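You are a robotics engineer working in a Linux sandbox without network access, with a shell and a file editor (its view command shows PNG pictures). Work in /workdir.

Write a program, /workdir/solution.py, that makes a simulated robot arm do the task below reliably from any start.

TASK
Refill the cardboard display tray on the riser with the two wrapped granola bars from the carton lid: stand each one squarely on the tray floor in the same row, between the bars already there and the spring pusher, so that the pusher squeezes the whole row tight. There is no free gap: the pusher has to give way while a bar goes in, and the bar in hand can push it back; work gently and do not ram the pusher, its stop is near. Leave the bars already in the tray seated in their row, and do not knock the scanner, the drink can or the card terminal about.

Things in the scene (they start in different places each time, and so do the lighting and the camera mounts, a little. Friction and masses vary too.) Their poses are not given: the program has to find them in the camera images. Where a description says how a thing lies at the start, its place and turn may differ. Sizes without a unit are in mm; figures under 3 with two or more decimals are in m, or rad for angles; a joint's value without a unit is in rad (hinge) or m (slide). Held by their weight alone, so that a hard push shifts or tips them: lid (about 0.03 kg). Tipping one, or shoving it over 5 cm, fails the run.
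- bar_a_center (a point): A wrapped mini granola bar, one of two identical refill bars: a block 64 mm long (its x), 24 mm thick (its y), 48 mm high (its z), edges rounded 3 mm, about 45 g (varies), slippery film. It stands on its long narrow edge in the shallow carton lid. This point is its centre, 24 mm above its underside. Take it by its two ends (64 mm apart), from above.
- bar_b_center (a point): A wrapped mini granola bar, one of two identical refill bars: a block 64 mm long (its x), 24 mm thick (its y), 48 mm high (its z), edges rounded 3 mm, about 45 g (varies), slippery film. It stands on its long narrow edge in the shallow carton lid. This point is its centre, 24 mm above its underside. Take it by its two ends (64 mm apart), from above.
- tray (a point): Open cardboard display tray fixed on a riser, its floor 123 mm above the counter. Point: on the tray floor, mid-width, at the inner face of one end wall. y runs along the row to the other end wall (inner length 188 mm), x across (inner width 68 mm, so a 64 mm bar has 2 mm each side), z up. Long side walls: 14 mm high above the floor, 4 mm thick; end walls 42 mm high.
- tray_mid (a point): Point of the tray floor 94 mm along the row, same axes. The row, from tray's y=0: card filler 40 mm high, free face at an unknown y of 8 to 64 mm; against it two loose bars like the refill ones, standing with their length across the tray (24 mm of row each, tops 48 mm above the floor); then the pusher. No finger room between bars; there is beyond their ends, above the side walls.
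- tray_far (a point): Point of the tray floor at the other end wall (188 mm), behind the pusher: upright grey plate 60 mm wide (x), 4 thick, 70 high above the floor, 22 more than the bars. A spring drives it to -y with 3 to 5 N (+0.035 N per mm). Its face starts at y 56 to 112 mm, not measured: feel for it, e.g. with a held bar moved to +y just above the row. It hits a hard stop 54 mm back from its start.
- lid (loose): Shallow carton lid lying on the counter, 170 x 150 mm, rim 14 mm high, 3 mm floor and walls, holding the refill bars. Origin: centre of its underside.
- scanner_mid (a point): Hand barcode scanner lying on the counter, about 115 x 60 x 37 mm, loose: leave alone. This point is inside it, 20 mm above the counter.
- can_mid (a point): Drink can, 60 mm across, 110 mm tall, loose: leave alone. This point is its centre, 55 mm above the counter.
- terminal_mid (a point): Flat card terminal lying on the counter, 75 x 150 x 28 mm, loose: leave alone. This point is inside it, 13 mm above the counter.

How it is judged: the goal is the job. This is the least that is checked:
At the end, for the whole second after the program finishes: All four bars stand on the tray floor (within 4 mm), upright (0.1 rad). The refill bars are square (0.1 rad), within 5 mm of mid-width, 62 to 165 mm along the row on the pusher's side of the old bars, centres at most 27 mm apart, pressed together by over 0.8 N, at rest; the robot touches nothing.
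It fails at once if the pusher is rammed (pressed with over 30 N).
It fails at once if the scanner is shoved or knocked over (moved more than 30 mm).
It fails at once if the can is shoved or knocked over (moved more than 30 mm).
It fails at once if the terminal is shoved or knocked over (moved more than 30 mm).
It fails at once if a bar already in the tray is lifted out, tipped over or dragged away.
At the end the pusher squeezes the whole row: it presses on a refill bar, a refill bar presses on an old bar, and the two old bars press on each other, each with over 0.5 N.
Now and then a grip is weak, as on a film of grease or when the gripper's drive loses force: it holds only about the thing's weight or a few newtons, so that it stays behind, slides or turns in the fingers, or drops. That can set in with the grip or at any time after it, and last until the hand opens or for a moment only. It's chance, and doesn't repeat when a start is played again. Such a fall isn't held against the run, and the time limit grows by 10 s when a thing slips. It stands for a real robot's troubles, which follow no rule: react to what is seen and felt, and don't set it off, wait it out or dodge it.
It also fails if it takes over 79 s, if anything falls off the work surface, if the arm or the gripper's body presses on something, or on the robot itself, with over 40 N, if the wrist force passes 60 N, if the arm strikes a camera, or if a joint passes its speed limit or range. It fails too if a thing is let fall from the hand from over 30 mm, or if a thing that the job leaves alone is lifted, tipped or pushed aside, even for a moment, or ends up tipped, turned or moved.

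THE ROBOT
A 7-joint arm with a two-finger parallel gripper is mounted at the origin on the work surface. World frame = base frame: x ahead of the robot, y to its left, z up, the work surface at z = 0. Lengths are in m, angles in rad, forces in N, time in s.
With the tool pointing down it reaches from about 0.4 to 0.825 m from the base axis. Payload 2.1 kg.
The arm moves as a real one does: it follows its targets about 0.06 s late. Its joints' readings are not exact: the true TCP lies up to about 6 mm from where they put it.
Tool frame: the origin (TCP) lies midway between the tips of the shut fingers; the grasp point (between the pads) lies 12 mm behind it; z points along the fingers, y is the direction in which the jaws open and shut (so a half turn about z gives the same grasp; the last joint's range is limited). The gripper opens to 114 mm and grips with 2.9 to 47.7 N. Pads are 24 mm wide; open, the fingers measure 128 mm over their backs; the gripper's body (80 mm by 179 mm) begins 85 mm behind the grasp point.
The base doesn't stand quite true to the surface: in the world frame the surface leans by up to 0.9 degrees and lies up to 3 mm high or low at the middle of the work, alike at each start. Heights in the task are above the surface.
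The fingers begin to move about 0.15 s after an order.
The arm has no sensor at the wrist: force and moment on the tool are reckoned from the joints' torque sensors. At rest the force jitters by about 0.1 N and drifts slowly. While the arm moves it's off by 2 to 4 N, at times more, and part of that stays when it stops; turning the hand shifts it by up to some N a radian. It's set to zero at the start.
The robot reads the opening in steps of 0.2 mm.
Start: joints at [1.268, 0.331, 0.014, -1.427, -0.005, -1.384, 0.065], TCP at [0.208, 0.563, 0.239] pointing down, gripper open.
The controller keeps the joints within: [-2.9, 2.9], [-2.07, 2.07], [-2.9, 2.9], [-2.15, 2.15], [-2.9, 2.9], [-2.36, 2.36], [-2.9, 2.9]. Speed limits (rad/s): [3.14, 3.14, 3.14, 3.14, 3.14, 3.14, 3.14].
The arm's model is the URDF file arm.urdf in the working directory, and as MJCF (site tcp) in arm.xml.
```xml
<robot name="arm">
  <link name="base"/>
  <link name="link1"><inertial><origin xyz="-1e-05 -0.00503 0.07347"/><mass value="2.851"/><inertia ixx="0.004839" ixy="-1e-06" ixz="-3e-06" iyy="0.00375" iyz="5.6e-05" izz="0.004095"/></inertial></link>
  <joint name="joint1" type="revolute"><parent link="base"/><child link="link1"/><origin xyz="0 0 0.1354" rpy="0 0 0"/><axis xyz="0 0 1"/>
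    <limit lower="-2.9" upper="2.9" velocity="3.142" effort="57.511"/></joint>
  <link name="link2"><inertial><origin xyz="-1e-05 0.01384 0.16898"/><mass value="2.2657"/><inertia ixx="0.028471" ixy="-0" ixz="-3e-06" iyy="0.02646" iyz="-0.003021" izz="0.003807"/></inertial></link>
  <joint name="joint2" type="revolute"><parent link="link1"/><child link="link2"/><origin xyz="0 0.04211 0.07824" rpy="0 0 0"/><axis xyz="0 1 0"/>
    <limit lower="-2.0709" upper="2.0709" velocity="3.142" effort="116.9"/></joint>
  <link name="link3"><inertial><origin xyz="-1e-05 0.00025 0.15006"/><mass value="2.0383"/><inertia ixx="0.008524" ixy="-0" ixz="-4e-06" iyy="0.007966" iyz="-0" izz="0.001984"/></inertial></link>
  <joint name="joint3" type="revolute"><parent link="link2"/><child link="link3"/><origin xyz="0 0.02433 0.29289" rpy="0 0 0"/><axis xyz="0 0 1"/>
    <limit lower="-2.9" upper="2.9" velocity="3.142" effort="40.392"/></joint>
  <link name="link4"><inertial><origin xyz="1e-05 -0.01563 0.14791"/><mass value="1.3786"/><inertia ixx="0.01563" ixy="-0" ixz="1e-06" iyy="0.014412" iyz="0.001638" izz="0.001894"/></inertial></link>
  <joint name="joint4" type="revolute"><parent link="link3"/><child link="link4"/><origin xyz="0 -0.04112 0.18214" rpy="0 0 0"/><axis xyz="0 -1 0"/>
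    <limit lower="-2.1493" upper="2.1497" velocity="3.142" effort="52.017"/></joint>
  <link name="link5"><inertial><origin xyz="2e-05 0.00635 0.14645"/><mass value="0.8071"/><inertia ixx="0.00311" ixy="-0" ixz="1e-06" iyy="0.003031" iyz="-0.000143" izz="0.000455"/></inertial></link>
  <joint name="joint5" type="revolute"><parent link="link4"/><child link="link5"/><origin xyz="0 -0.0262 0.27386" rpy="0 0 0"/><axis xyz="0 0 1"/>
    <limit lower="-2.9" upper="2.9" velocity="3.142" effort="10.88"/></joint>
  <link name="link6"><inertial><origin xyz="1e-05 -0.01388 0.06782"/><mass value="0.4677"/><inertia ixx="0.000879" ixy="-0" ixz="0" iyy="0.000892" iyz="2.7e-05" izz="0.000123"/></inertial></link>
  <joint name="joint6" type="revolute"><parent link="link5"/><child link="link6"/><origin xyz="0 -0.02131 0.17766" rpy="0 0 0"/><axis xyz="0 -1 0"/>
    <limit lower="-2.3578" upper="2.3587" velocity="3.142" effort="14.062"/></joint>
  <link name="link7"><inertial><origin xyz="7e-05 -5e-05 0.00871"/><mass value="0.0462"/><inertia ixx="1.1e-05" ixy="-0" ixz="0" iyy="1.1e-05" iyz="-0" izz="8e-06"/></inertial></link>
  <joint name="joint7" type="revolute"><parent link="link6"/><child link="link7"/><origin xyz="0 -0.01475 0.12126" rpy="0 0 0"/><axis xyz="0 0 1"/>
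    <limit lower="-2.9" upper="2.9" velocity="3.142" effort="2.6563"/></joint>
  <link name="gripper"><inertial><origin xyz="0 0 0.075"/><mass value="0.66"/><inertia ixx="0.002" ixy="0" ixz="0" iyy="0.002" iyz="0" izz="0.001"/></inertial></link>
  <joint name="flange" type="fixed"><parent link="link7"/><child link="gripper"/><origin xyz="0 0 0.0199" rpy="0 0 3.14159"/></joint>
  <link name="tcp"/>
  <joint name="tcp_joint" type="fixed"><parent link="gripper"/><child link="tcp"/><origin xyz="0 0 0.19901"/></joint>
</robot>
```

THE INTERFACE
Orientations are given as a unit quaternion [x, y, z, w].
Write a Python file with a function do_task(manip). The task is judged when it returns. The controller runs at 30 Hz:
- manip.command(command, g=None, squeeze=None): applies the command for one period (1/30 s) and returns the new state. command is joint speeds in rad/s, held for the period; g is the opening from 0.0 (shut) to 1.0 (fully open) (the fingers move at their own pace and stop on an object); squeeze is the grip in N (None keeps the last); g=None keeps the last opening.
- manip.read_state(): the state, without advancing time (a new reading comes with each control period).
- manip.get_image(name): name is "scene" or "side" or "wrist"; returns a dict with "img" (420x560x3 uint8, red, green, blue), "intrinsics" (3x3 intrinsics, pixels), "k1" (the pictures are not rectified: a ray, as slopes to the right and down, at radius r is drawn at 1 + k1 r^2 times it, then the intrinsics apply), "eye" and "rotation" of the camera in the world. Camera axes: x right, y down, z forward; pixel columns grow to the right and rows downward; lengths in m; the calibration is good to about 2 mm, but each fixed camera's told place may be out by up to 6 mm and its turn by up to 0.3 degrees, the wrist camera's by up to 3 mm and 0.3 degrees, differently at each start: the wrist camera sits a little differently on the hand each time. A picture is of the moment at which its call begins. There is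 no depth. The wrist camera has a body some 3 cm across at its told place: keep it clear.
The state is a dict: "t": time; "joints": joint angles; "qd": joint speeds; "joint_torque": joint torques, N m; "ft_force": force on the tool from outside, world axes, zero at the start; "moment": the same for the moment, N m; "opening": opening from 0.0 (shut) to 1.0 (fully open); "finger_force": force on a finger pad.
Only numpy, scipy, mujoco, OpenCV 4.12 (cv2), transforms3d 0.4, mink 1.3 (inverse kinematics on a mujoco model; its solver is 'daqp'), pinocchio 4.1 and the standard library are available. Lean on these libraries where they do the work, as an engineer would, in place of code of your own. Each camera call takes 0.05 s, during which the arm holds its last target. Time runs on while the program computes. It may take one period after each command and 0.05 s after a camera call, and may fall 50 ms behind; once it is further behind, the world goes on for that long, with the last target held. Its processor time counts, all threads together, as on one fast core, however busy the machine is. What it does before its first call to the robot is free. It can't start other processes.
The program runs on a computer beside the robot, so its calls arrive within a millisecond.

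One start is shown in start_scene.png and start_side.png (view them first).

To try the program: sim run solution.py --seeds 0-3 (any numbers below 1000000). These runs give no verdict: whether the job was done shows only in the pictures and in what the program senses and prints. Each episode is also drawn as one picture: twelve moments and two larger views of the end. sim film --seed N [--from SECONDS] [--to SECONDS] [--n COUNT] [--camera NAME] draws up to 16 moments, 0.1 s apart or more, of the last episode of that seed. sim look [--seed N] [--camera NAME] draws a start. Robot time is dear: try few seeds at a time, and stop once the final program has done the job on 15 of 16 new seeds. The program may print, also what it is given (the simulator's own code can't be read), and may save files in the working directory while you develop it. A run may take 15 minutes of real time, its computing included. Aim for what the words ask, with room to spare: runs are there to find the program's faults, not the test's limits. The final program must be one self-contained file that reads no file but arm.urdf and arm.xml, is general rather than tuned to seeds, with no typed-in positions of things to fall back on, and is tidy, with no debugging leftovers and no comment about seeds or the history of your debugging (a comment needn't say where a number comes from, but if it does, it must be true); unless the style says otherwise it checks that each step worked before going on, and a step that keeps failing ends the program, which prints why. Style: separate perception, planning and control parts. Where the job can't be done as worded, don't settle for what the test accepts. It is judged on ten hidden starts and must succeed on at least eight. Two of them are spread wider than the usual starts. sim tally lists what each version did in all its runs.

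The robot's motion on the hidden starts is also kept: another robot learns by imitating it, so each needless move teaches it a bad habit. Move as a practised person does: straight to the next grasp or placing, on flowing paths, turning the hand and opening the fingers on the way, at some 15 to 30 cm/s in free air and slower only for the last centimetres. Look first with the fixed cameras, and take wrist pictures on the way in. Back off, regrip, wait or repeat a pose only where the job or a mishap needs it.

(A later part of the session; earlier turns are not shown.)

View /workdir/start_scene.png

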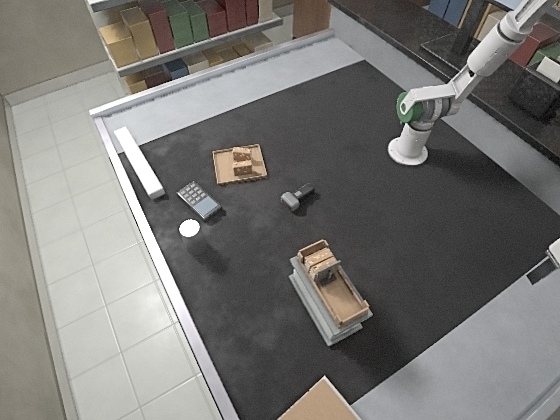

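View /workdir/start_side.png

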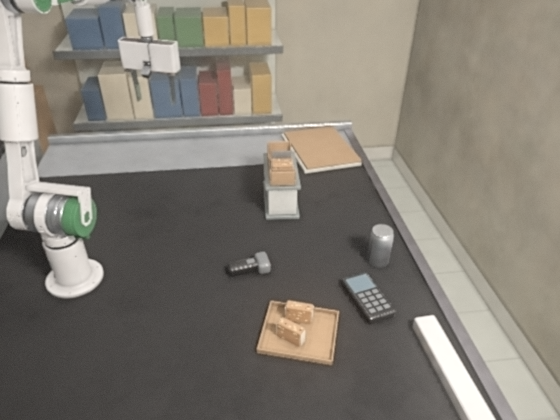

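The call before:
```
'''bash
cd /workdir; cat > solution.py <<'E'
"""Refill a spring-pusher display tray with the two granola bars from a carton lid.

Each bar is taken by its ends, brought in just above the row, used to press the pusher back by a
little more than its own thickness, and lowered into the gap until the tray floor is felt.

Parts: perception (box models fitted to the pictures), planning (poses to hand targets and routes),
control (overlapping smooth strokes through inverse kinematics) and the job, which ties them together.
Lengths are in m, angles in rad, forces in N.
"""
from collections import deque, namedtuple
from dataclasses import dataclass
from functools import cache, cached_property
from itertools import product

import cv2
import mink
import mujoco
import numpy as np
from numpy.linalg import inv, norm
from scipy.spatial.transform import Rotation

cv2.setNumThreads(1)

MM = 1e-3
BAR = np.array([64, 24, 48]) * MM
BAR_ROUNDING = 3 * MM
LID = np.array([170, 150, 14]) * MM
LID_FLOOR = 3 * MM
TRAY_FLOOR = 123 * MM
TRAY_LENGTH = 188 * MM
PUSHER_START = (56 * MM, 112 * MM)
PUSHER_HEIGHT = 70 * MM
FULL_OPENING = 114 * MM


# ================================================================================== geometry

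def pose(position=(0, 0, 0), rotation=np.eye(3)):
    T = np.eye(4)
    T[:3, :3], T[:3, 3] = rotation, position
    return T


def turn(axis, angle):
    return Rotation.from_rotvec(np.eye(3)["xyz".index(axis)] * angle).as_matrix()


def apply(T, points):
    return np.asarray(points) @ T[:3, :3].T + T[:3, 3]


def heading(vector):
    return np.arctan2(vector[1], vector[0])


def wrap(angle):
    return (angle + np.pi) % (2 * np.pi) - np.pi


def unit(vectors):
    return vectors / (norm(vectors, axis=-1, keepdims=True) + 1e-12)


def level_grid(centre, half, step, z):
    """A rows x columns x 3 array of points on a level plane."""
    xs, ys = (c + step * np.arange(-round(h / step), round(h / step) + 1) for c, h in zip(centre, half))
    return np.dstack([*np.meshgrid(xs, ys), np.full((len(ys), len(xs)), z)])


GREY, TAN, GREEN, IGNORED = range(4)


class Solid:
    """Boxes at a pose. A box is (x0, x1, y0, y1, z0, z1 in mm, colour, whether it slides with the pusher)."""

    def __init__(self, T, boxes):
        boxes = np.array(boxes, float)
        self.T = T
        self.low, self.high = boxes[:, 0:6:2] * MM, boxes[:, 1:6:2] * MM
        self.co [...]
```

    if len(outline.middle) < 4:
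        return Fit(T, 0.0, 0.0)
    moves = np.zeros((len(outline.middle), 7, 3))
    moves[:, :3], moves[:, 3:6], moves[:, 6, 1] = np.eye(3), np.cross(np.eye(3), outline.middle[:, None]), outline.slides
    x, stiffness, now = np.zeros(7), np.maximum(spread, 1e-7) ** -2, T
    for reach in reaches:
        world = apply(now, outline.middle + x[6] * moves[:, 6])
        centre = view.project(world)
        along = view.project(world + outline.half @ now[:3, :3].T) - centre
        normal = unit(np.c_[along[:, 1], -along[:, 0]])
        error, strength = nearest_edges(view, centre, along, normal, outline.side, response, reach)
        nudged = view.project(world[:, None] + 1e-4 * moves @ now[:3, :3].T)
        J = ((nudged - centre[:, None]) * normal[:, None]).sum(-1) / 1e-4
        step = np.zeros(7)
        for scale in (reach / 2, reach / 4, reach / 4):
            weight = (np.clip(strength, 0, 1) / (1 + ((error - J @ step) / scale) ** 2) / 0.6) ** 2
            step = np.linalg.solve(J.T @ (weight[:, None] * J) + np.diag(stiffness), J.T @ (weight * error) - stiffness * x)
        x += step
        now = T @ pose(x[:3], Rotation.from_rotvec(x[3:6]).as_matrix())
    return Fit(now, x[6], float(np.mean((abs(error - J @ step) < 1.3) & (strength > 0.35))))


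def wrist_camera_shift(view):
    """How far the wrist camera sits from its told place, in the hand's frame, judged by the finger pads."""
    outline = colour_outline(view, hand_solid(view.hand, view.opening, GREEN, GREY), [], GREEN, 12 * MM)
    outline = Outline(*(a[outline.middle[:, 2] > -52 * MM] for a in outline))
    fit = fit_outline(view, view.hand, outline, green_edge, [2 * MM] * 3 + [0] * 4, (9, 6, 4, 3, 3))
    return -(inv(view.hand) @ fit.T)[:3, 3] if fit.support > 0.5 else np.zeros(3)


def fit_level(view, solid):
    """Fit a cardboard thing's place and yaw in a fixed camera's picture."""
    outline = colour_outline(view, solid, [], TAN, 16 * MM)
    return fit_outline(view, solid.T, outline, tan_edge, [0.02, 0.02, 0, 0, 0, 0.2, 0], (7, 4, 2))


def fit_lid(view, T, others):
    outline = colour_outline(view, lid_solid(T), [*view.gripper, *others], TAN, 17 * MM)
    fit = fit_outline(view, lid_solid(T).T, outline, tan_edge, [0.01, 0.01, 0.005, 0, 0, 0.05, 0], (24, 14, 8, 4, 3))
    return fit._replace(T=fit.T @ pose((0, 0, -LID[2] / 2)))


def fit_tray(view, T, pusher, bars, others=(), rough=False):
    """Fit the tray and its pusher in a wrist picture; the slide of the result is the pusher's place."""
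    stages = [([0.01, 0.01, 0.004, 0, 0, 0.05, 0.004], (26, 16, 9))] if rough else []
    stages.append(([0.004, 0.004, 0.003, 0, 0, 0.02, 0.004], (9, 5, 3, 3)))
    for spread, reaches in stages:
        outline = colour_outline(view, tray_solid(T, row_boxes(pusher, bars)), [*view.gripper, *others], TAN, 11 * MM)
        fit = fit_outline(view, T, outline, tan_edge, spread, reaches)
        T, pusher = fit.T, pusher + fit.slide
    return Fit(T, pusher, fit.support)


def pusher_agreement(view, tray, places, bars):
    """For each place, how well the grey patch in the tray agrees with the pusher standing there."""
    strip = apply(tray, level_grid((0, TRAY_LENGTH / 2), (0.02, 0.09), 3 * MM, 45 * MM).reshape(-1, 3))
    pixels = view.project(strip)
    clear = view.inside(pixels) & np.isinf(cast(view.gripper, view.eye, strip)[0])
    grey = (0.6 - sample(view.tanness, pixels[None])[0]) * clear
    sights = (cast([Solid(tray, row_boxes(place, bars))], view.eye, strip) for place in places)
    return np.array([grey[np.isfinite(depth) & (colour == GREY)].sum() for depth, colour in sights])


# ---- bars

@cache
def bar_edges(spacing):
    """Edge pieces of the box that lies one rounding radius inside a bar's tan wrapper."""
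    return block(pose(), BAR - (0.8 * MM, 0, 0) - 2 * BAR_ROUNDING, TAN).edges(spacing)


def bar_outline(view, T, others=(), spacing=14 * MM, creases=True):
    """Silhouette and creases of a bar with rounded edges."""
    middle, half, signs, _ = bar_edges(spacing)
    sight = unit(apply(inv(T), view.eye) - middle)
    faces = (signs * sight > 0.12).sum(1)
    rim = unit(np.cross(half, sight))
    rim *= np.sign((rim * signs).sum(1))[:, None]
    middle = middle + BAR_ROUNDING * np.where(faces[:, None] == 2, unit(signs), rim)
    world = apply(T, middle)
    keep = (faces == 1) | (creases & (faces == 2))
    keep &= view.inside(view.project(world), 4)
    if others:
        keep &= cast(others, view.eye, world)[0] > norm(world - view.eye, axis=1) - 2 * MM
    return Outline(middle[keep], half[keep], np.zeros(keep.sum()), signs[keep, 1])


class EdgeMap:
    """Direction and saturated strength of a picture's edges around a point, whatever their colours."""

    FACE_SPOTS = np.array([*product(np.linspace(-0.8, 0.8, 5), (-1, 1), (-0.6, 0, 0.6)),
                           *product(np.linspace(-0.8, 0.8, 9), (-0.45, 0.45), (-1, 1))])

    def __init__(self, view, centre, radius):
        self.view = view
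        scale, middle = view.K[0, 0] / norm(centre - view.eye), view.project(centre)
        self.corner = np.clip(middle - scale * radius, 0, view.size - 9).astype(int)
        (x0, y0), (x1, y1) = self.corner, np.clip(middle + scale * radius, self.corner + 9, view.size).astype(int)
        gx, gy = (cv2.Sobel(view.channels[y0:y1, x0:x1], cv2.CV_32F, *order, scale=1 / 8) for order in ((1, 0), (0, 1)))
        xx, yy, xy = ((a * b) @ np.ones(3, np.float32) for a, b in ((gx, gx), (gy, gy), (gx, gy)))
        noise = 12 * np.percentile((xx + yy)[::2, ::2], 30) + 2
        field = np.dstack([xx - yy, 2 * xy, xx + yy]) / (xx + yy + noise)[..., None]
        self.field = cv2.GaussianBlur(field.astype(np.float32), (0, 0), max(0.5, scale * MM))

    def bar_scores(self, R, centres):
        """How much the picture looks like a bar turned by R, with edges along its outline and flecks
        on its faces, at each of some neighbouring centres."""
        view, T = self.view, pose(centres.mean(0), R)
        outline = bar_outline(view, T, spacing=8 * MM)
        if len(outline.middle) < 8:
            return np.zeros(len(centres))
        edge = view.project(apply(T, outline.middle))
        along = view.project(apply(T, outline.middle + outline.half)) - edge
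        length, angle = norm(along, axis=1), 2 * heading(along.T)
        facing = np.trunc(self.FACE_SPOTS) @ unit(apply(inv(T), view.eye)) > 0.2
        spots = view.project(apply(T, self.FACE_SPOTS[facing] * BAR / 2))
        weights = np.zeros((len(edge) + len(spots), 3), np.float32)
        weights[:len(edge), :2] = -np.c_[np.cos(angle), np.sin(angle)] * (length / length.sum())[:, None]
        weights[len(edge):, 2] = 0.5 / max(len(spots), 1)
        pixels = (view.project(centres) - view.project(T[:3, 3]) - self.corner)[:, None] + np.vstack([edge, spots])
        found = cv2.remap(self.field, pixels.astype(np.float32), None, cv2.INTER_LINEAR)
        return found.reshape(len(centres), -1) @ weights.ravel()


Sighting = namedtuple("Sighting", "T score")


def best_bar(maps, rotations, centres):
    """The combination of rotation and centre that looks most like a bar in all the edge maps together."""
    centres = centres.reshape(-1, 3)
    scores = np.array([np.mean([edges.bar_scores(R, centres) for edges in maps], axis=0) for R in rotations])
    i, j = np.unravel_index(scores.argmax(), scores.shape)
    return Sighting(pose(centres[j], rotations[i]), float(scores[i, j]))


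def sharpen_yaw(view, T):
    """Turn a resting bar to where the streaks along its upper face add up most sharply."""
    up = 1 + np.argmax(abs(T[2, 1:3]))
    patch = np.zeros((1, 1, 3)) + np.linspace(-0.027, 0.027, 28)[:, None] * np.eye(3)[0]
    patch = patch + np.arange(-BAR[3 - up] / 2 - 2 * MM, BAR[3 - up] / 2 + 2 * MM, 0.4 * MM)[:, None, None] * np.eye(3)[3 - up]
    patch[..., up] = np.sign(T[2, up]) * BAR[up] / 2
    options = [pose(T[:3, 3], turn("z", yaw) @ T[:3, :3]) for yaw in np.radians(np.arange(-8, 8.1, 0.5))]
    profiles = np.array([sample(view.channels, view.project(apply(option, patch))).mean(1) for option in options])
    sharpness = (np.diff(profiles, axis=1) ** 2).sum((1, 2))
    return options[np.convolve(sharpness, [1, 2, 1], "same").argmax()]


def refine_bar(view, T):
    """Exact place and yaw of a resting bar that is known to within about a centimetre."""
    rotations = [turn("z", yaw) @ T[:3, :3] for yaw in np.radians(np.arange(-15, 16, 3))]
    T, score = best_bar([EdgeMap(view, T[:3, 3], 0.07)], rotations, level_grid(T[:2, 3], (0.012, 0.012), 1.5 * MM, T[2, 3]))
    T = sharpen_yaw(view, T)
    level = 2 * MM * (1 - abs(T[2, :3]))
    fit = fit_outline(view, T, bar_outline(view, T, view.gripper), any_edge, [*level, 0, 0, 0, 0.5 * MM], (4, 3, 3))
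    return Sighting(fit.T, score)


def fit_held(view, held, others, give):
    """Fit the pose in the hand of the held bar to its silhouette; give scales the expected error."""
    T = view.hand @ held
    for reaches in ((8, 6), (4, 3)):
        outline = bar_outline(view, T, [*view.gripper, *others], creases=False)
        spread = [0.5 * MM, 2 * MM, give * MM, give * 0.01, give * 0.005, 0.03, 0]
        fit = fit_outline(view, T, outline, any_edge, spread, reaches)
        T = fit.T
    return fit._replace(T=inv(view.hand) @ T)


def measure_held(view, expected, others=()):
    """The held bar's pose in the hand, also if it has slid or turned between the pads."""
    fit = fit_held(view, expected, others, 1)
    if fit.support > 0.75:
        return fit
    edges = EdgeMap(view, view.hand[:3, 3], 0.07)
    rotations = [view.hand[:3, :3] @ turn("y", angle) @ expected[:3, :3] for angle in np.radians(np.arange(-84, 91, 6))]
    sightings = [best_bar([edges], rotations, apply(view.hand, level_grid((0, 0), (0.024, 0), MM, z)))
                 for z in np.arange(-0.016, 0.023, 0.006)]
    fits = [fit_held(view, inv(view.hand) @ T, others, 5) for T, _ in sorted(sightings, key=lambda s: -s.score)[:4]]
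    best = max(fits, key=lambda f: f.support)
    return best if best.support > fit.support + 0.1 else fit


def held_shift(before, after, held):
    """How far the held bar's flecks have moved between two wrist pictures; inf if they can't be matched."""
    corners = before.project(apply(before.hand @ pose(held[:3, 3]), list(product((-0.008, 0.008), (-0.026, 0.026), (-0.024, -0.01)))))
    (x0, y0), (x1, y1), reach = corners.min(0).astype(int), corners.max(0).astype(int), 12
    old, new = (view.channels[y0 - reach:y1 + reach, x0 - reach:x1 + reach] for view in (before, after))
    old, new = (image - cv2.GaussianBlur(image, (0, 0), 4) for image in (old, new))
    match = cv2.matchTemplate(new, old[reach:-reach, reach:-reach], cv2.TM_CCOEFF_NORMED)
    _, best, _, place = cv2.minMaxLoc(match)
    pixel = norm(apply(before.hand, held[:3, 3]) - before.eye) / before.K[0, 0]
    return norm(np.subtract(place, reach)) * pixel if best > 0.3 else np.inf


def resting_height(R):
    return abs(R[2]) @ (BAR / 2 - BAR_ROUNDING) + BAR_ROUNDING


def stray_places(scene, near):
    """Points on the surfaces around a place, where a lost bar could have come to rest."""
    step = 40 * MM
    ground = level_grid(near[:2], (0.24, 0.24), step, scene.lid[2, 3]).reshape(-1, 3)
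    ground = ground[riser_solid(scene.tray).clearance(ground) > -10 * MM]
    ground[lid_solid(scene.lid).clearance(ground) < MM, 2] += LID_FLOOR
    start = scene.pusher - scene.row * BAR[1]
    in_tray = [(0, y, BAR[2]) for y in np.arange(scene.pusher - 0.015, start - 0.03, -step)]
    in_tray += [(0, y, 0) for y in (*np.arange(scene.pusher + 0.04, TRAY_LENGTH, step), *np.arange(0.025, start - 0.005, step))]
    in_tray = apply(scene.tray, in_tray)
    return np.vstack([ground, in_tray[norm((in_tray - near)[:, :2], axis=1) < 0.2]])


def find_stray_bar(views, scene, near):
    """A bar that stands, lies or leans somewhere around a place, from the wrist and fixed pictures together."""
    places = stray_places(scene, near)
    around = places[:, None] + level_grid((0, 0), (0.02, 0.02), 0.01, 0.02).reshape(-1, 3)
    tan = np.array([sample(view.tanness, view.project(around)) * view.inside(view.project(around)) for view in views])
    places = places[np.sort(tan, axis=0)[-2].max(1) > 0.7]
    maps = [EdgeMap(view, near, 0.35) for view in views]
    taken = scene.waiting_solids(6 * MM)

    def sighting(place, pitch, yaws, reach, step):
        lean = turn("x", pitch)
        centres = level_grid(place, (reach, reach), step, place[2] + resting_height(lean))
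        T, score = best_bar(maps, [turn("z", yaw) @ lean for yaw in yaws], centres)
        spots = apply(T, EdgeMap.FACE_SPOTS * BAR / 4)
        tan = np.median([sample(view.tanness, view.project(spots)[None]).mean() for view in views])
        free = all(solid.clearance(T[:3, 3]) > 0 for solid in taken)
        return Sighting(T, free * score * min(1, tan + 0.2) - 0.04 * (abs(np.sin(2 * pitch)) > 0.1)), place

    rough = [sighting(place, pitch, np.arange(12) * np.pi / 12, 0.021, 3 * MM) for place in places for pitch in (0, np.pi / 2)]
    fine = [sighting(np.r_[T[:2, 3], place[2]], pitch, heading(T[:3, 0]) + np.radians([-10, -5, 0, 5, 10]), 0.014, 2 * MM)
            for (T, _), place in sorted(rough, key=lambda r: -r[0].score)[:4]
            for pitch in np.radians([0, 90, -70, -45, -20, 20, 45, 70])]
    return max((s for s, _ in fine), key=lambda s: s.score, default=Sighting(None, 0.0))


# ---- the first look, with the fixed cameras

def rectangle_kernel(size, yaw, step, ring=25 * MM):
    """Mean inside a turned rectangle minus mean over a ring around it."""
    reach = np.hypot(*size) / 2 + ring
    local = level_grid((0, 0), (reach, reach), step, 0) @ turn("z", yaw)
    beyond = (abs(local[..., :2]) - np.divide(size, 2)).max(-1)
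    inner = np.clip(0.5 - beyond / step, 0, 1)
    outer = np.clip(0.5 - (beyond - ring) / step, 0, 1) - inner
    return (inner / inner.sum() - outer / outer.sum()).astype(np.float32)


def find_rectangle(views, z, size):
    """The tan rectangle that the fixed cameras both see at height z, within the arm's reach."""
    step, yaws = 7 * MM, np.arange(18) * np.pi / 18
    grid = level_grid((0.5, 0), (0.45, 0.75), step, z)
    pixels = [view.project(grid) for view in views]
    seen = np.array([view.inside(p) for view, p in zip(views, pixels)])
    tan = np.array([sample(view.tanness, p) for view, p in zip(views, pixels)])
    evidence = (np.where(seen, tan, 0.4).min(0) * seen.any(0)).astype(np.float32)
    scores = np.array([cv2.filter2D(evidence, -1, rectangle_kernel(size, yaw, step)) for yaw in yaws])
    scores[:, norm(grid[..., :2], axis=-1) > 0.85] = 0
    i, row, column = np.unravel_index(scores.argmax(), scores.shape)
    return Sighting(pose(grid[row, column], turn("z", yaws[i])), scores.max())


def mean_pose(fits):
    T = max(fits, key=lambda f: f.support).T.copy()
    T[:3, 3] = np.average([f.T[:3, 3] for f in fits], axis=0, weights=[f.support ** 4 + 1e-6 for f in fits])
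    return T


def find_tray(views):
    """The tray's pose and the pusher's place along it, or None."""
    centre, score = find_rectangle(views, TRAY_FLOOR + 20 * MM, (80 * MM, 200 * MM))
    if score < 0.3:
        return None
    trials = [[fit_level(view, tray_solid(centre @ pose((0, shift - TRAY_LENGTH / 2, -20 * MM)))) for view in views]
              for shift in (-0.03, 0, 0.03)]
    fits = max(trials, key=lambda f: f[0].support + f[1].support - 10 * norm((f[0].T - f[1].T)[:3, 3]))
    ways = (pose(), pose((0, TRAY_LENGTH, 0), turn("z", np.pi)))
    places = np.arange(PUSHER_START[0] - 3 * MM, PUSHER_START[1] + 4 * MM, 3 * MM)
    agreement = np.array([sum(pusher_agreement(view, fit.T @ way, places, 2) for view, fit in zip(views, fits)) for way in ways])
    i, j = np.unravel_index(agreement.argmax(), agreement.shape)
    return mean_pose(fits) @ ways[i], places[j]


def find_lid(views):
    """The lid's pose and the poses in it of its two bars, or None."""
    rim, score = find_rectangle(views, LID[2], LID[:2])
    if score < 0.35:
        return None
    trials = [[fit_level(view, lid_solid(rim @ pose((0, 0, -LID[2]), turn("z", yaw)))) for view in views] for yaw in (0, np.pi / 2)]
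    fits = [fit._replace(T=fit.T @ pose((0, 0, -LID[2] / 2))) for fit in max(trials, key=lambda f: f[0].support + f[1].support)]
    grid = level_grid((0, 0), LID[:2] / 2 - 20 * MM, 3 * MM, LID_FLOOR + BAR[2] / 2).reshape(-1, 3)
    rotations = [turn("z", yaw) for yaw in np.arange(18) * np.pi / 18]
    scores = 0
    for view, fit in zip(views, fits):
        edges = EdgeMap(view, rim[:3, 3], 0.13)
        scores += fit.support * np.array([edges.bar_scores(fit.T[:3, :3] @ R, apply(fit.T, grid)) for R in rotations])
    bars = []
    for _ in range(2):
        i, j = np.unravel_index(scores.argmax(), scores.shape)
        bars.append(pose(grid[j], rotations[i]))
        scores[:, norm(grid - grid[j], axis=1) < 40 * MM] = -1
    return mean_pose(fits), bars


# ================================================================================== planning

GRIP_DEPTH = 4 * MM             # fingertips beyond the bar's centre; they stay above the tray's side walls
APPROACH_OPENING = 88 * MM
ROW_CLEARANCE = 5.5 * MM        # between the row's top and the bar that travels over it
GAP = 3 * MM                    # play along the row as a bar goes down; for the second the stop leaves 6 mm
WRIST_RANGE = 2.65
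POINT_DOWN = np.diag([1.0, -1.0, -1.0])


def hand_pose(target):
    """A target is (x, y, z, yaw, lean); the hand leans about its jaws' axis, towards its camera."""
    return pose(target[:3], turn("z", target[3]) @ turn("y", target[4]) @ POINT_DOWN)


def hand_target(T):
    """The target for a hand pose, with its yaw in the range that the last joint allows."""
    yaw = heading(T[:2, 3]) + wrap(heading(T[:3, 1]) + np.pi / 2 - heading(T[:2, 3]))
    return np.r_[T[:3, 3], yaw, np.arctan2(-T[2, 0], -T[2, 2])]


def shifted(target, shift):
    return target + np.r_[shift, 0, 0]


def raised(target, height):
    return shifted(target, (0, 0, height))


def standard_grip(held):
    """The same pose in the hand, with the bar's axes renamed: x along the jaws' y, z not pointing down."""
    options = [held @ pose(rotation=np.diag(d)) for d in ((1, 1, 1), (1, -1, -1), (-1, 1, -1), (-1, -1, 1))]
    return min((T for T in options if T[1, 0] > 0), key=lambda T: abs(wrap(upright_lean(T) + 0.5)))


def upright_lean(held):
    """The lean of the hand at which the held bar is upright."""
    return np.arctan2(-held[0, 2], -held[2, 2])


def fit_to_insert(held):
    """Whether the bar sits square enough in the hand for the pads to pass beside its neighbours."""
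    x, _, z = held[:3, 3]
    return abs(upright_lean(held)) < 0.08 and max(abs(held[0, 0]), abs(held[2, 0])) < 0.1 and abs(x) < 4 * MM and -7 * MM < z < 8 * MM


def hand_points():
    """Points on the fingers, open and shut on a bar, and on the gripper's body and camera."""
    outer = APPROACH_OPENING / MM / 2 + 7
    fingers = product((-12, 0, 12), [s * y for s in (-1, 1) for y in np.linspace(35, outer, 5)], (0, -8, -20, -45, -70))
    body = product((-40, 0, 40), np.linspace(-90, 90, 7), (-97, -150))
    return np.array([*fingers, *body, (92, 22, -165)]) * MM


Grasp = namedtuple("Grasp", "target held")


def grasp_options(bar, leans, depths):
    for way, lean, depth in product((0.5, -0.5), leans, depths):
        hand = hand_pose(np.r_[bar[:3, 3], heading(bar[:3, 0]) + way * np.pi, lean]) @ pose((0, 0, depth))
        grasp = Grasp(hand_target(hand), standard_grip(inv(hand) @ bar))
        if abs(grasp.target[3] - heading(grasp.target)) < WRIST_RANGE:
            yield grasp


def plan_grasp(bar, scene, yaw):
    """The grasp by the bar's ends that keeps clear of things, needs no regrip if possible, and turns the hand least."""
    ground = block(scene.lid @ pose((0, 0, -0.5)), (4, 4, 1), GREY)
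    obstacles = [ground, lid_rim(scene.lid), riser_solid(scene.tray), scene.filled_tray(), *scene.waiting_solids()]
    points = hand_points()

    def cost(grasp):
        clearance = min(solid.clearance(apply(hand_pose(grasp.target), points)).min() for solid in obstacles)
        lean = upright_lean(grasp.held)
        awkward = 0 if fit_to_insert(grasp.held) else 3 + 20 * (max(lean - 0.6, 0) + max(-1.15 - lean, 0))
        turning = abs(grasp.target[3] - yaw) + abs(grasp.target[3] - heading(scene.tray[:3, 1]))
        return (2 * max(3 - clearance / MM, 0) + awkward + 0.2 * turning + 2 * abs(grasp.target[4])
                + 0.15 * abs(norm(grasp.target[:3] - apply(hand_pose(grasp.target), grasp.held[:3, 3])) * 0 + (grasp.held[2, 3] + GRIP_DEPTH) / MM))

    upright = abs(bar[2, 2]) > 0.99
    leans = (0,) if upright else np.radians([-20, 0, 20, 28])
    return min(grasp_options(bar, leans, (GRIP_DEPTH, 0, -5 * MM)), key=cost)


def row_target(scene, held, y, bottom, lean=0.0):
    """The hand target that holds the bar square across the tray, y along it and bottom above its floor."""
    askew = heading((turn("y", lean) @ POINT_DOWN @ held[:3, :3])[:, 0]) + np.pi / 2
    R = hand_pose([0, 0, 0, heading(scene.tray[:3, 1]) - askew, lean])[:3, :3]
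    centre = apply(scene.tray, (0, y, bottom + resting_height(R @ held[:3, :3])))
    return hand_target(pose(centre - R @ held[:3, 3], R))


def route(start, goal, scene, hang):
    """Waypoints to the goal that take the hand, and what hangs below its tips, over the tray where it passes near."""
    line = np.linspace(start, goal, 60)
    on_riser = line[:, :3] * (1, 1, 0) + (0, 0, TRAY_FLOOR / 2)
    near = np.flatnonzero(riser_solid(scene.tray).clearance(on_riser) < 60 * MM)
    safe = scene.tray[2, 3] + PUSHER_HEIGHT + hang + 12 * MM
    ends = sorted({*near[:1], *near[-1:]})
    return [np.r_[line[i, :2], safe, line[i, 3:]] for i in ends if line[i, 2] < safe - MM] + [goal]


# =================================================================================== control

PERIOD = 1 / 30
LAG = 0.06
JOINT_SPEED = 2.4
TURN_SPEED = 1.5
FREE_SPEED = 0.28
RAMP = 0.4


class Stroke:
    """A straight move at even speed with cosine ramps. Strokes add up, so overlapping ones round their corner."""

    def __init__(self, delta, cruise, ramp, t=0.0):
        self.delta, self.cruise, self.ramp, self.t = delta, max(cruise, 1e-3), ramp, t

    def _run_up(self, t):
        u = np.clip(t / self.ramp, 0, 1)
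        return self.ramp * (u / 2 - np.sin(np.pi * u) / (2 * np.pi)) + max(t - self.ramp, 0)

    @property
    def left(self):
        return self.cruise + self.ramp - self.t

    @property
    def to_go(self):
        return self.delta * (1 - (self._run_up(self.t) - self._run_up(self.t - self.cruise)) / self.cruise)


class Arm:
    """Plays strokes through inverse kinematics, works the gripper and takes the wrist pictures."""

    def __init__(self, manip):
        self.manip = manip
        model = mujoco.MjModel.from_xml_path("arm.xml")
        self.config, self.measured = mink.Configuration(model), mink.Configuration(model)
        self.reach = mink.FrameTask("tcp", "site", position_cost=1.0, orientation_cost=0.3)
        self.posture = mink.PostureTask(model, cost=[0, 0, 2e-3, 0, 0, 0, 0], gain=0.02)
        self.posture.set_target(np.zeros(7))
        self.limits = [mink.ConfigurationLimit(model, min_distance_from_limits=0.05)]
        self.strokes, self.forces, self.history = [], deque(maxlen=3), deque(maxlen=12)
        self.opening_order, self.squeeze = 1.0, None
        self.trim, self.trimming = np.zeros(7), True
        self.velocity = np.zeros(5)
        self.watch = None       # called after every period; may raise

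    def start(self):
        """Take over from where the arm stands, and calibrate the wrist camera."""
        self.state = self.manip.command(np.zeros(7))
        self.config.update(self.state["joints"])
        self.forces.append(self.state["ft_force"])
        self.history.append(np.r_[self.state["t"], self.config.q])
        self.target = self.goal = hand_target(self.hand)
        view = View(self.manip.get_image("wrist"))
        view.hand, view.opening = self.hand, self.opening
        self.hand_in_camera, self.camera_shift = inv(view.T) @ view.hand, wrist_camera_shift(view)

    @property
    def hand(self):
        self.measured.update(self.state["joints"])
        return self.measured.get_transform_frame_to_world("tcp", "site").as_matrix()

    @property
    def opening(self):
        return self.state["opening"] * FULL_OPENING

    @property
    def grip(self):
        return self.state["finger_force"]

    @property
    def force(self):
        return np.mean(self.forces, axis=0)

    @property
    def time_left(self):
        return max((s.left for s in self.strokes), default=0.0)

    def look(self):
        view = View(self.manip.get_image("wrist"))
        view.hand, view.opening = view.T @ self.hand_in_camera, self.opening
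        view.T[:3, 3] += view.hand[:3, :3] @ self.camera_shift
        return view

    def fingers(self, opening, squeeze=None):
        self.opening_order, self.squeeze = opening / FULL_OPENING, squeeze

    def move(self, goal, speed, ramp=RAMP):
        """Begin a stroke to the goal, on top of those still under way."""
        delta = goal - self.goal
        self.strokes.append(Stroke(delta, max(norm(delta[:3]) / speed, abs(delta[3:]).max() / TURN_SPEED), ramp))
        self.goal = np.array(goal)

    def travel(self, waypoints):
        """Flow through the waypoints; returns as the stroke to the last one begins."""
        for waypoint in waypoints:
            self.run(left=RAMP)
            self.move(waypoint, FREE_SPEED)

    def steer(self, goal, duration=0.3):
        """Bend the move under way towards a corrected goal."""
        delta = goal - self.goal
        duration = max(duration, norm(delta[:3]) / 0.05, abs(delta[3:]).max() / 0.6)
        self.strokes.append(Stroke(delta, duration / 2, duration / 2))
        self.goal = np.array(goal)

    def brake(self, ramp):
        stroke = Stroke(self.velocity * ramp, ramp, ramp, t=ramp)
        self.strokes, self.goal = [stroke], self.target + stroke.to_go

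    def lower(self, goal, speed, limit, left=0.0, ramp=0.25):
        """Move down to the goal; if something bears the hand with over limit, ease off there and return True."""
        base = self.force[2]
        self.move(goal, speed, ramp)
        if not self.run(left, until=lambda: self.force[2] - base > limit):
            return False
        self.strokes, self.goal = [], self.target
        self.steer(np.r_[self.goal[:2], self.hand[2, 3], self.goal[3:]], 0.13)
        return True

    def run(self, left=0.0, until=lambda: False):
        """Play on until that much time is left of the strokes; True if the condition came about first."""
        while self.time_left > left:
            self.step()
            if until():
                return True
        return False

    def wait(self, duration, until=lambda: False):
        for _ in range(round(duration / PERIOD)):
            if until():
                return True
            self.step()
        return until()

    def step(self):
        for stroke in self.strokes:
            stroke.t += PERIOD
        self.strokes = [s for s in self.strokes if s.left > 0]
        target = self.goal - sum(s.to_go for s in self.strokes)
        self.velocity, self.target = (target - self.target) / PERIOD, target
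        before = self.config.q
        self.reach.set_target(mink.SE3.from_matrix(hand_pose(target)))
        for _ in range(2):
            change = mink.solve_ik(self.config, [self.reach, self.posture], 1.0, "daqp", 1e-6, limits=self.limits)
            self.config.integrate_inplace(change, 1.0)
        speeds = (self.config.q - before) / PERIOD
        speeds /= max(1.0, abs(speeds).max() / JOINT_SPEED)
        self.config.update(before + speeds * PERIOD)
        self.state = self.manip.command(speeds + self._retrim(speeds) / PERIOD, g=self.opening_order, squeeze=self.squeeze)
        self.history.extend([np.r_[self.state["t"] - PERIOD, before], np.r_[self.state["t"], self.config.q]])
        self.forces.append(self.state["ft_force"])
        if self.watch:
            self.watch()

    def _retrim(self, speeds):
        """Slowly take out the joints' error that friction leaves; returns the change of the trim."""
        if not self.trimming:
            return np.zeros(7)
        times, *joints = np.transpose(self.history)
        due = np.array([np.interp(self.state["t"] - LAG, times, q) for q in joints])
        gain = 0.1 / (1 + (abs(speeds).max() / 0.4) ** 2)
        before, self.trim = self.trim, np.clip(self.trim + gain * (due - self.state["joints"]), -0.015, 0.015)
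        return self.trim - before


# ======================================================================================= job

GRIP_FORCE = 38.0
ATTEMPTS = 6


class Mishap(Exception):
    """Something went wrong with the bar in hand that another try may put right."""


class Failure(Exception):
    """The job can't go on."""


class Job:
    def __init__(self, manip):
        self.manip, self.arm = manip, Arm(manip)
        self.scene = None
        self.held = None        # pose of the bar in the hand
        self.last_seen = None   # where the bar was last known to be

    def say(self, message):
        print(f"{self.arm.state['t']:5.1f} s: {message}")

    def fixed_views(self):
        return [View(self.manip.get_image(name)) for name in ("scene", "side")]

    def run(self):
        self.survey()
        while self.scene.waiting:
            self.refill()
            self.say(f"{self.scene.row} bars stand in the row")
        self.arm.run()

    def survey(self):
        views = self.fixed_views()
        tray, lid = find_tray(views), find_lid(views)
        if tray is None or lid is None:
            raise Failure(f"the fixed cameras don't show the {'tray' if tray is None else 'lid'}")
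        self.scene = Scene(*tray, *lid)
        self.scene.waiting.sort(key=lambda bar: norm((self.scene.lid @ bar - self.scene.tray)[:3, 3]))
        self.arm.start()

    def refill(self):
        """Bring the next bar into the row, whatever befalls it on the way."""
        in_lid = self.scene.waiting.pop(0)
        bar = self.scene.lid @ in_lid
        for _ in range(ATTEMPTS):
            try:
                self.pick(bar, in_lid)
                picture = self.carry()
                self.open_gap(picture)
                self.lower_into_gap()
                return self.leave_row()
            except Mishap as mishap:
                self.say(mishap)
            self.free_hand()
            if self.bar_in_gap():
                return self.press_home()
            bar, in_lid = self.find_bar(), None
        raise Failure(f"the bar isn't in the row after {ATTEMPTS} tries")

    # ---- the usual steps

    def pick(self, bar, in_lid):
        """Go to the bar, correct the aim from a picture on the way down, and grip it."""
        arm, scene = self.arm, self.scene
        self.last_seen = bar[:3, 3]
        grasp = plan_grasp(bar, scene, arm.goal[3])
        height = 0.125 if bar[2, 3] < TRAY_FLOOR else 0.09
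        arm.fingers(APPROACH_OPENING)
        arm.travel(route(arm.goal, raised(grasp.target, height), scene, 10 * MM))
        arm.run(left=RAMP - 0.05)
        arm.move(raised(grasp.target, 0.055), 0.15)
        arm.run(left=RAMP + 0.1)
        seen = self.see_bar(arm.look(), bar, in_lid)
        if seen.score < 0.45:
            raise Mishap("the bar isn't where it was expected")
        self.last_seen = seen.T[:3, 3]
        target = hand_target(seen.T @ inv(bar) @ hand_pose(grasp.target))
        arm.steer(raised(target, 0.055))
        arm.run(left=RAMP - 0.05)
        blocked = arm.lower(target, 0.12, 12, left=0.15, ramp=0.35)
        if blocked and arm.hand[2, 3] > target[2] + 10 * MM:
            raise Mishap("the fingers met something on the way down")
        self.grip()
        self.held = grasp.held
        arm.watch = self.watch_grip

    def see_bar(self, view, bar, in_lid):
        """The bar in a wrist picture; for one that still stands in the lid, the lid's rim gives the height."""
        if in_lid is not None:
            lid = fit_lid(view, self.scene.lid, [block(bar, BAR + 12 * MM, IGNORED), *self.scene.waiting_solids(6 * MM)])
            if lid.support > 0.5:
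                self.scene.lid = lid.T
                bar = lid.T @ in_lid
        return refine_bar(view, bar)

    def grip(self):
        arm = self.arm
        for _ in range(3):
            arm.fingers(0.0, GRIP_FORCE)
            arm.wait(1.2, until=lambda: (arm.grip > 0.5 and arm.opening < BAR[0] + 8 * MM) or arm.opening < BAR[0] - 8 * MM)
            firm = arm.wait(0.2, until=lambda: arm.grip > 0.7 * GRIP_FORCE)
            if not -3 * MM < arm.opening - BAR[0] < 10 * MM:
                raise Mishap("the fingers didn't close on the bar's ends")
            if firm:
                return
            self.say("the grip feels weak: gripping again")
            self.release()
        raise Mishap("the grip stays weak")

    def holding(self):
        return self.arm.opening > BAR[0] - 3 * MM and self.held is not None

    def watch_grip(self):
        if not self.holding():
            raise Mishap("the bar has left the fingers")
        self.last_seen = apply(self.arm.hand, self.held[:3, 3])

    def release(self):
        self.arm.watch, self.held = None, None
        self.arm.fingers(APPROACH_OPENING)
        if not self.arm.wait(1.0, until=lambda: self.arm.opening > BAR[0] + 10 * MM):
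            raise Failure("the fingers don't open")

    def see_tray(self, view, pusher, rough=False):
        others = [] if self.held is None else [block(view.hand @ self.held, BAR - 1.5 * MM, TAN)]
        return fit_tray(view, self.scene.tray, pusher, self.scene.row, others, rough)

    def update_tray(self, view, rough=False):
        """Correct the tray and the resting pusher; if the picture won't do, take another at rest."""
        for _ in range(3):
            fit = self.see_tray(view, self.scene.pusher, rough)
            if fit.support > 0.45:
                self.scene.tray, self.scene.pusher = fit.T, fit.slide
                return
            self.arm.run()
            view, rough = self.arm.look(), True
        raise Failure("the wrist camera can't make out the tray")

    def carry(self):
        """Lift the bar and bring it to the head of the row; returns the picture that shows how it sits in the hand."""
        arm, scene = self.arm, self.scene
        lifted = raised(arm.goal, np.clip(0.125 - arm.goal[2], 0.035, 0.1))
        arm.move(lifted, 0.22)
        arm.travel(route(lifted, row_target(scene, self.held, -0.04, 0.085), scene, 20 * MM))
        arm.run(left=0.25)
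        view = arm.look()
        fit = measure_held(view, self.held)
        self.held = standard_grip(fit.T)
        self.update_tray(view, rough=True)
        if not fit_to_insert(self.held):
            raise Mishap("the bar doesn't sit square in the fingers")
        return view

    def check_grip(self, picture, view):
        if self.arm.grip < 0.4 * GRIP_FORCE:
            raise Mishap("the grip has gone weak")
        if held_shift(picture, view, self.held) > 1.3 * MM:
            raise Mishap("the bar has moved in the fingers")

    def open_gap(self, picture):
        """Come in just above the row and press the pusher back with the bar."""
        arm, scene = self.arm, self.scene

        def face_at(y):
            return row_target(scene, self.held, y - BAR[1] / 2, BAR[2] + ROW_CLEARANCE)

        def face():
            return scene.in_tray(apply(arm.hand, self.held[:3, 3]))[1] + BAR[1] / 2

        arm.move(face_at(scene.pusher - 10 * MM), 0.15)
        arm.run(left=0.15)
        view = arm.look()
        self.update_tray(view)
        self.check_grip(picture, view)

        wide = scene.pusher + BAR[1] + GAP
        arm.steer(shifted(face_at(scene.pusher), (scene.in_tray(arm.goal[:3]) - scene.in_tray(face_at(scene.pusher)[:3]))[1] * scene.tray[:3, 1]), 0.2)
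        arm.move(face_at(wide), 0.04, 0.25)
        base = arm.force

        def jammed():
            return (base - arm.force) @ scene.tray[:3, 1] > 15

        arm.run(until=lambda: face() > scene.pusher - 3 * MM)
        arm.trimming = False
        arm.run(until=lambda: face() > scene.pusher + 7 * MM or jammed())
        self.check_grip(picture, arm.look())
        if arm.run(until=jammed):
            raise Mishap("the pusher doesn't give way")
        for _ in range(3):
            arm.wait(0.5, until=lambda: abs(face() - wide) < 1.2 * MM)
            view = arm.look()
            self.check_grip(picture, view)
            fit = self.see_tray(view, face())
            pusher = scene.in_tray(apply(fit.T, (0, fit.slide, PUSHER_HEIGHT)))[1]
            if fit.support < 0.4 or abs(pusher - face()) > 4 * MM:
                raise Mishap("the pusher isn't following the bar")
            self.held = pose((pusher - face(), 0, 0)) @ self.held
            arm.steer(face_at(wide), 0.2)
            if abs(pusher - wide) < 1.8 * MM:
                return
            arm.run()
        raise Mishap("the gap won't come right")

    def lower_into_gap(self):
        """Lower the bar until the tray floor is felt, and lean it against the row."""
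        arm, scene = self.arm, self.scene
        y = scene.pusher + GAP + BAR[1] / 2
        arm.trimming = True
        lowest = scene.tray[2, 3] + 15.5 * MM
        floor = row_target(scene, self.held, y, -5 * MM)
        floor[2] = max(floor[2], lowest - 2 * MM)
        touched = (arm.lower(row_target(scene, self.held, y, 5 * MM), 0.06, 9, left=0.25)
                   or arm.lower(floor, 0.018, 5))
        bottom = scene.in_tray(apply(arm.hand, self.held[:3, 3]))[2] - BAR[2] / 2
        if not touched or bottom > 4 * MM:
            raise Mishap("the bar didn't reach the tray floor")
        arm.trimming = False
        arm.steer(shifted(arm.goal, -(GAP + 4 * MM) * scene.tray[:3, 1]), 0.25)
        arm.wait(0.1)

    def leave_row(self):
        """Let go, rise, and see that the pusher now rests one bar further back."""
        arm, scene = self.arm, self.scene
        self.release()
        arm.move(np.r_[arm.goal[:2], scene.tray[2, 3] + PUSHER_HEIGHT + 25 * MM, arm.goal[3:]], 0.2)
        arm.trimming = True
        arm.run(left=0.3)
        fit = fit_tray(arm.look(), scene.tray, scene.pusher + BAR[1], scene.row + 1)
        if fit.support < 0.4 or abs(fit.slide - scene.pusher - BAR[1]) > 3.5 * MM:
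            raise Mishap("the row doesn't look right")
        scene.pusher, scene.row = scene.pusher + BAR[1], scene.row + 1

    # ---- after a mishap

    def free_hand(self):
        """Stop, let go of the bar where it is safe, and rise to where the camera overlooks it."""
        arm, scene = self.arm, self.scene
        arm.watch = None
        arm.brake(0.1 + norm(arm.velocity[:3]))
        arm.run()
        if self.holding() and scene.in_tray(self.last_seen)[2] > BAR[2] * 1.5 - 8 * MM:
            self.stand_on_row()
        self.release()
        arm.trimming = True
        hand = hand_pose(arm.goal)
        over_tray = riser_solid(scene.tray).clearance(np.r_[arm.goal[:2], TRAY_FLOOR / 2]) < 0.08
        height = scene.tray[2, 3] + 0.135 if over_tray else max(arm.goal[2], 0.16)
        backed = shifted(arm.goal, -0.04 * hand[:3, 2]) if abs(arm.goal[4]) > 0.2 else arm.goal
        arm.move(backed, 0.15)
        arm.travel([np.r_[arm.goal[:2] / 2 + backed[:2] / 2, height, arm.goal[3], 0]])
        arm.run(left=RAMP)
        arm.fingers(FULL_OPENING)
        arm.run()
        arm.wait(0.1)

    def stand_on_row(self):
        """Stand the held bar upright on top of the row, where it can be gripped afresh."""
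        arm, scene = self.arm, self.scene
        local = scene.in_tray(self.last_seen)
        if local[1] > 0:
            arm.move(row_target(scene, self.held, min(local[1], scene.pusher - 0.03), BAR[2] + ROW_CLEARANCE + 2 * MM), 0.05, 0.25)
            arm.run(left=0.25)
            arm.trimming = True
            arm.move(raised(arm.goal, 0.03), 0.12, 0.3)
            arm.run()
            if not self.holding():
                return
            self.held = standard_grip(measure_held(arm.look(), self.held).T)
        lean = np.clip(upright_lean(self.held), -1.2, 0.7)
        y = scene.pusher - BAR[1] - 4 * MM
        arm.travel([row_target(scene, self.held, y, BAR[2] + 0.03, lean)])
        arm.run(left=0.15)
        if self.holding() and not arm.lower(row_target(scene, self.held, y, BAR[2] + 8 * MM, lean), 0.08, 9, left=0.1):
            arm.lower(row_target(scene, self.held, y, BAR[2] - 6 * MM, lean), 0.02, 4)
        self.last_seen = apply(scene.tray, (0, y, 1.5 * BAR[2]))

    def bar_in_gap(self):
        """Whether the pusher stands one bar further back than the row alone would hold it."""
        scene = self.scene
        if norm(scene.in_tray(self.last_seen)[:2] - (0, scene.pusher)) > 0.05:
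            return False
        places = scene.pusher + np.arange(-3, 55, 3) * MM
        advance = places[pusher_agreement(self.arm.look(), scene.tray, places, scene.row).argmax()] - scene.pusher
        return abs(advance - BAR[1]) < 10 * MM

    def press_home(self):
        """Press a bar that sticks in the gap down to the floor with the shut fingers."""
        arm, scene = self.arm, self.scene
        self.say("pressing the bar home")
        yaw = hand_target(scene.tray @ pose(rotation=turn("z", np.pi / 2) @ POINT_DOWN))[3]

        def tips_at(z):
            return np.r_[apply(scene.tray, (0, scene.pusher + BAR[1] / 2 - 5 * MM, z)), yaw, 0]

        arm.fingers(0.0, GRIP_FORCE / 2)
        arm.move(tips_at(0.11), 0.15)
        arm.run()
        arm.wait(1.2, until=lambda: arm.opening < 20 * MM)
        arm.lower(tips_at(BAR[2] - 6 * MM), 0.04, 14)
        top = scene.in_tray(arm.hand[:3, 3])[2]
        arm.move(tips_at(PUSHER_HEIGHT + 30 * MM), 0.2)
        arm.run(left=RAMP)
        arm.fingers(APPROACH_OPENING)
        if top > BAR[2] + 3.5 * MM:
            arm.run()
            raise Failure("the bar is stuck in the gap above the tray floor")
        scene.pusher, scene.row = scene.pusher + BAR[1], scene.row + 1

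    def find_bar(self):
        """Find the lost bar with all three cameras, moving the wrist camera over it if need be."""
        arm, scene = self.arm, self.scene
        near = self.last_seen
        for _ in range(3):
            views = self.fixed_views()
            landmark = min((scene.filled_tray(), lid_solid(scene.lid)), key=lambda solid: solid.clearance(near))
            for view in views:
                fit = fit_level(view, landmark)
                if fit.support > 0.4:
                    view.T[:3, 3] += (landmark.T - fit.T)[:3, 3]
            wrist = arm.look()
            found = find_stray_bar([wrist, *views], scene, near)
            if found.T is None:
                break
            near = found.T[:3, 3]
            in_sight = wrist.inside(wrist.project(near), 40) and np.isinf(cast(wrist.gripper, wrist.eye, near[None])[0][0])
            self.say(f"found {found.T[:3, 3]} {found.T[2, :3]} {found.score:.2f} {in_sight}")
            if found.score > 0.45 and in_sight:
                return found.T
            arm.travel(route(arm.goal, np.r_[near[:2], near[2] + 0.13, arm.goal[3], 0], scene, 10 * MM))
            arm.run()
        raise Failure("the lost bar can't be found")


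def do_task(manip):
    job = Job(manip)
    try:
        job.run()
    except Failure as failure:
        print(f"Stopped: {failure}")
E
cat > dev/p_rec.py <<'E'


import pickle as _pk
np.set_printoptions(precision=3,suppress=True)
_views=[];_vi=View.__init__;_notes=[]
def _now(): return _log[-1][1]['t'] if _log else 0
def _init(self,shot):
    _vi(self,shot);self.dbg=[];self.t=_now();self.shot=shot;_views.append(self)
View.__init__=_init
_log=[];_do=do_task;_job=[]
_fo=fit_outline
def fit_outline(view,T,o,resp,sp,re):
    f=_fo(view,T,o,resp,sp,re)
    col=(0,0,255) if resp is any_edge else (255,0,0)
    view.dbg=[d for d in view.dbg if d[3]!=col]+[(f.T,o,f.slide,col)];return f
def _tap(name,show):
    g=globals();f=g[name]
    def w(*a,**k):
        r=f(*a,**k);print('%5.2f   %s'%(_now(),name),show(r,*a));return r
    g[name]=w
_tap('measure_held',lambda r,*a:'%s lean %.1f yaw %.1f roll %.1f sup %.2f'%(r.T[:3,3]*1e3,np.degrees(upright_lean(r.T)),np.degrees(r.T[0,0]),np.degrees(r.T[2,0]),r.support))
_tap('held_shift',lambda r,*a:'%.1f'%(r*1e3))
_tap('refine_bar',lambda r,v,T:'%s d %s %.2f'%(r.T[:3,3]*1e3,(r.T-T)[:2,3]*1e3,r.score))
_tap('fit_tray',lambda r,v,T,p,*a:'%s %.2f pusher %.1f (exp %.1f) sup %.2f'%(r.T[:3,3]*1e3,np.degrees(heading(r.T[:3,1])),r.slide*1e3,p*1e3,r.support))
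_lw=Arm.lower
def _lower(s,*a,**k):
    r=_lw(s,*a,**k);j=_job[0]
    if j.held is not None and (r or a[1]<.03): print('%5.2f   lower'%_now(),r,j.scene.in_tray(apply(s.hand,j.held[:3,3]))*1e3-[0,j.scene.pusher*1e3+12,24],'held',j.held[:3,3]*1e3,'open %.1f'%(s.opening*1e3))
    return r
Arm.lower=_lower
_ji=Job.__init__
def _jinit(s,m): _ji(s,m);_job.append(s)
Job.__init__=_jinit
_fs=find_stray_bar
def find_stray_bar(views,scene,near):
    r=_fs(views,scene,near);_notes.append(([_views.index(v) for v in views],{k:np.copy(v) for k,v in vars(scene).items()},near))
    if r.T is not None:
        for v in views: v.dbg.append((r.T,bar_outline(v,r.T),0,(0,255,0)))
    return r
class _M:
    def __init__(s,m): s.m=m
    def __getattr__(s,k): return getattr(s.m,k)
    def command(s,c,g=None,squeeze=None):
        c,g,squeeze=_inject(s,c,g,squeeze)
        st=s.m.command(c,g=g,squeeze=squeeze);_log.append((c,st,g));return st
def _inject(s,c,g,sq): return c,g,sq
def do_task(m):
    try: _do(_M(m))
    finally:
        _pk.dump((_log,[dict(shot=v.shot,T=v.T,hand=v.hand,opening=v.opening,t=v.t,notes=_notes,dbg=[(T,tuple(o),s,c) for T,o,s,c in v.dbg]) for v in _views]),open('/workdir/data/last.pkl','wb'))
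E
cat > dev/go.sh <<'E'
#!/bin/bash
cd /workdir; cp solution.py dev/sol.py; cat solution.py dev/p_rec.py $EXTRA > dev/rec.py
for s in "$@"; do sim run dev/rec.py --seeds $s | grep -v '^1 run'; mv data/last.pkl data/r$s$TAG.pkl; done
E
dev/go.sh; cat > dev/t12.py <<'E'
import sys,time;sys.path.insert(0,'dev')
from show import *
dd=[]
for s in (1,2,3,7,8,10,11,12,13,14,15,16,17,19):
    log,V=load(f'{s}lid');t=time.process_time()
    T,p=S.find_tray(V[:2]);L,bars=S.find_lid(V[:2]);t0=time.process_time()-t
    res=[]
    for v in V[4:6]:
        t=time.process_time()
        f=S.fit_lid(v,L,[S.block(L@B,S.BAR+.012,S.IGNORED) for B in bars]);o=[]
        for B in bars:
            g=S.refine_bar(v,f.T@B);o.append(np.r_[g.T[:2,3]*1e3,np.degrees(S.heading(g.T[:3,0]))%180,g.score])
        res.append(np.array(o))
    d=res[0]-res[1];d[:,2]=(d[:,2]+90)%180-90;dd.append(d[:,:3]);print(s,d[:,:3].round(1).ravel(),res[0][:,3].round(2),round(t0,3),round(time.process_time()-t,3))
print(np.vstack(dd).mean(0),np.vstack(dd).std(0),abs(np.vstack(dd)).max(0))
E
python dev/t12.py
```

```text
1 [ 0.2  0.4 -0.5 -1.1 -0.7 -0. ] [0.83 0.79] 0.187 0.033
2 [ 0.   0.   0.  -0.4 -0.4  0.5] [0.75 0.9 ] 0.173 0.034
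3 [-2.3  2.3 -0.5 -0.1  0.3  0. ] [0.82 0.87] 0.174 0.032
7 [-0.5  0.3 -0.9 -1.7 -1.1  0.1] [0.79 0.97] 0.178 0.031
8 [ 0.2  0.2 -0.   0.4  2.8 -0. ] [0.84 0.75] 0.174 0.032
10 [ 0.8  2.8 -0.  -1.8  1.6 -3.5] [0.86 0.75] 0.177 0.033
11 [ 0.2  0.3 -0.5 -4.  -2.9 -0.5] [0.89 0.74] 0.175 0.031
12 [ 1.1 -0.8 -0.  -0.2  0.4  2. ] [0.75 0.93] 0.17 0.032
13 [-2.1 -0.2 -0.   2.2 -1.5 -0. ] [0.8  0.83] 0.177 0.033
14 [ 0.1  0.2  0.9  1.2 -0.4  0.9] [0.84 0.67] 0.178 0.034
15 [0.2 2.5 2.6 0.  2.  0.6] [0.75 0.64] 0.18 0.033
16 [ 0.1 -1.2  1.  -0.6 -0.2  1. ] [0.85 0.7 ] 0.175 0.033
17 [-0.1  0.1 -0.1  1.1 -1.1 -0.1] [0.82 0.65] 0.188 0.036
19 [ 2.9  1.8 -0.5 -3.5  1.7  0. ] [0.84 0.82] 0.183 0.033
[-0.2726  0.3284  0.0834] [1.4932 1.3821 1.0182] [3.9941 2.9116 3.5236]
```

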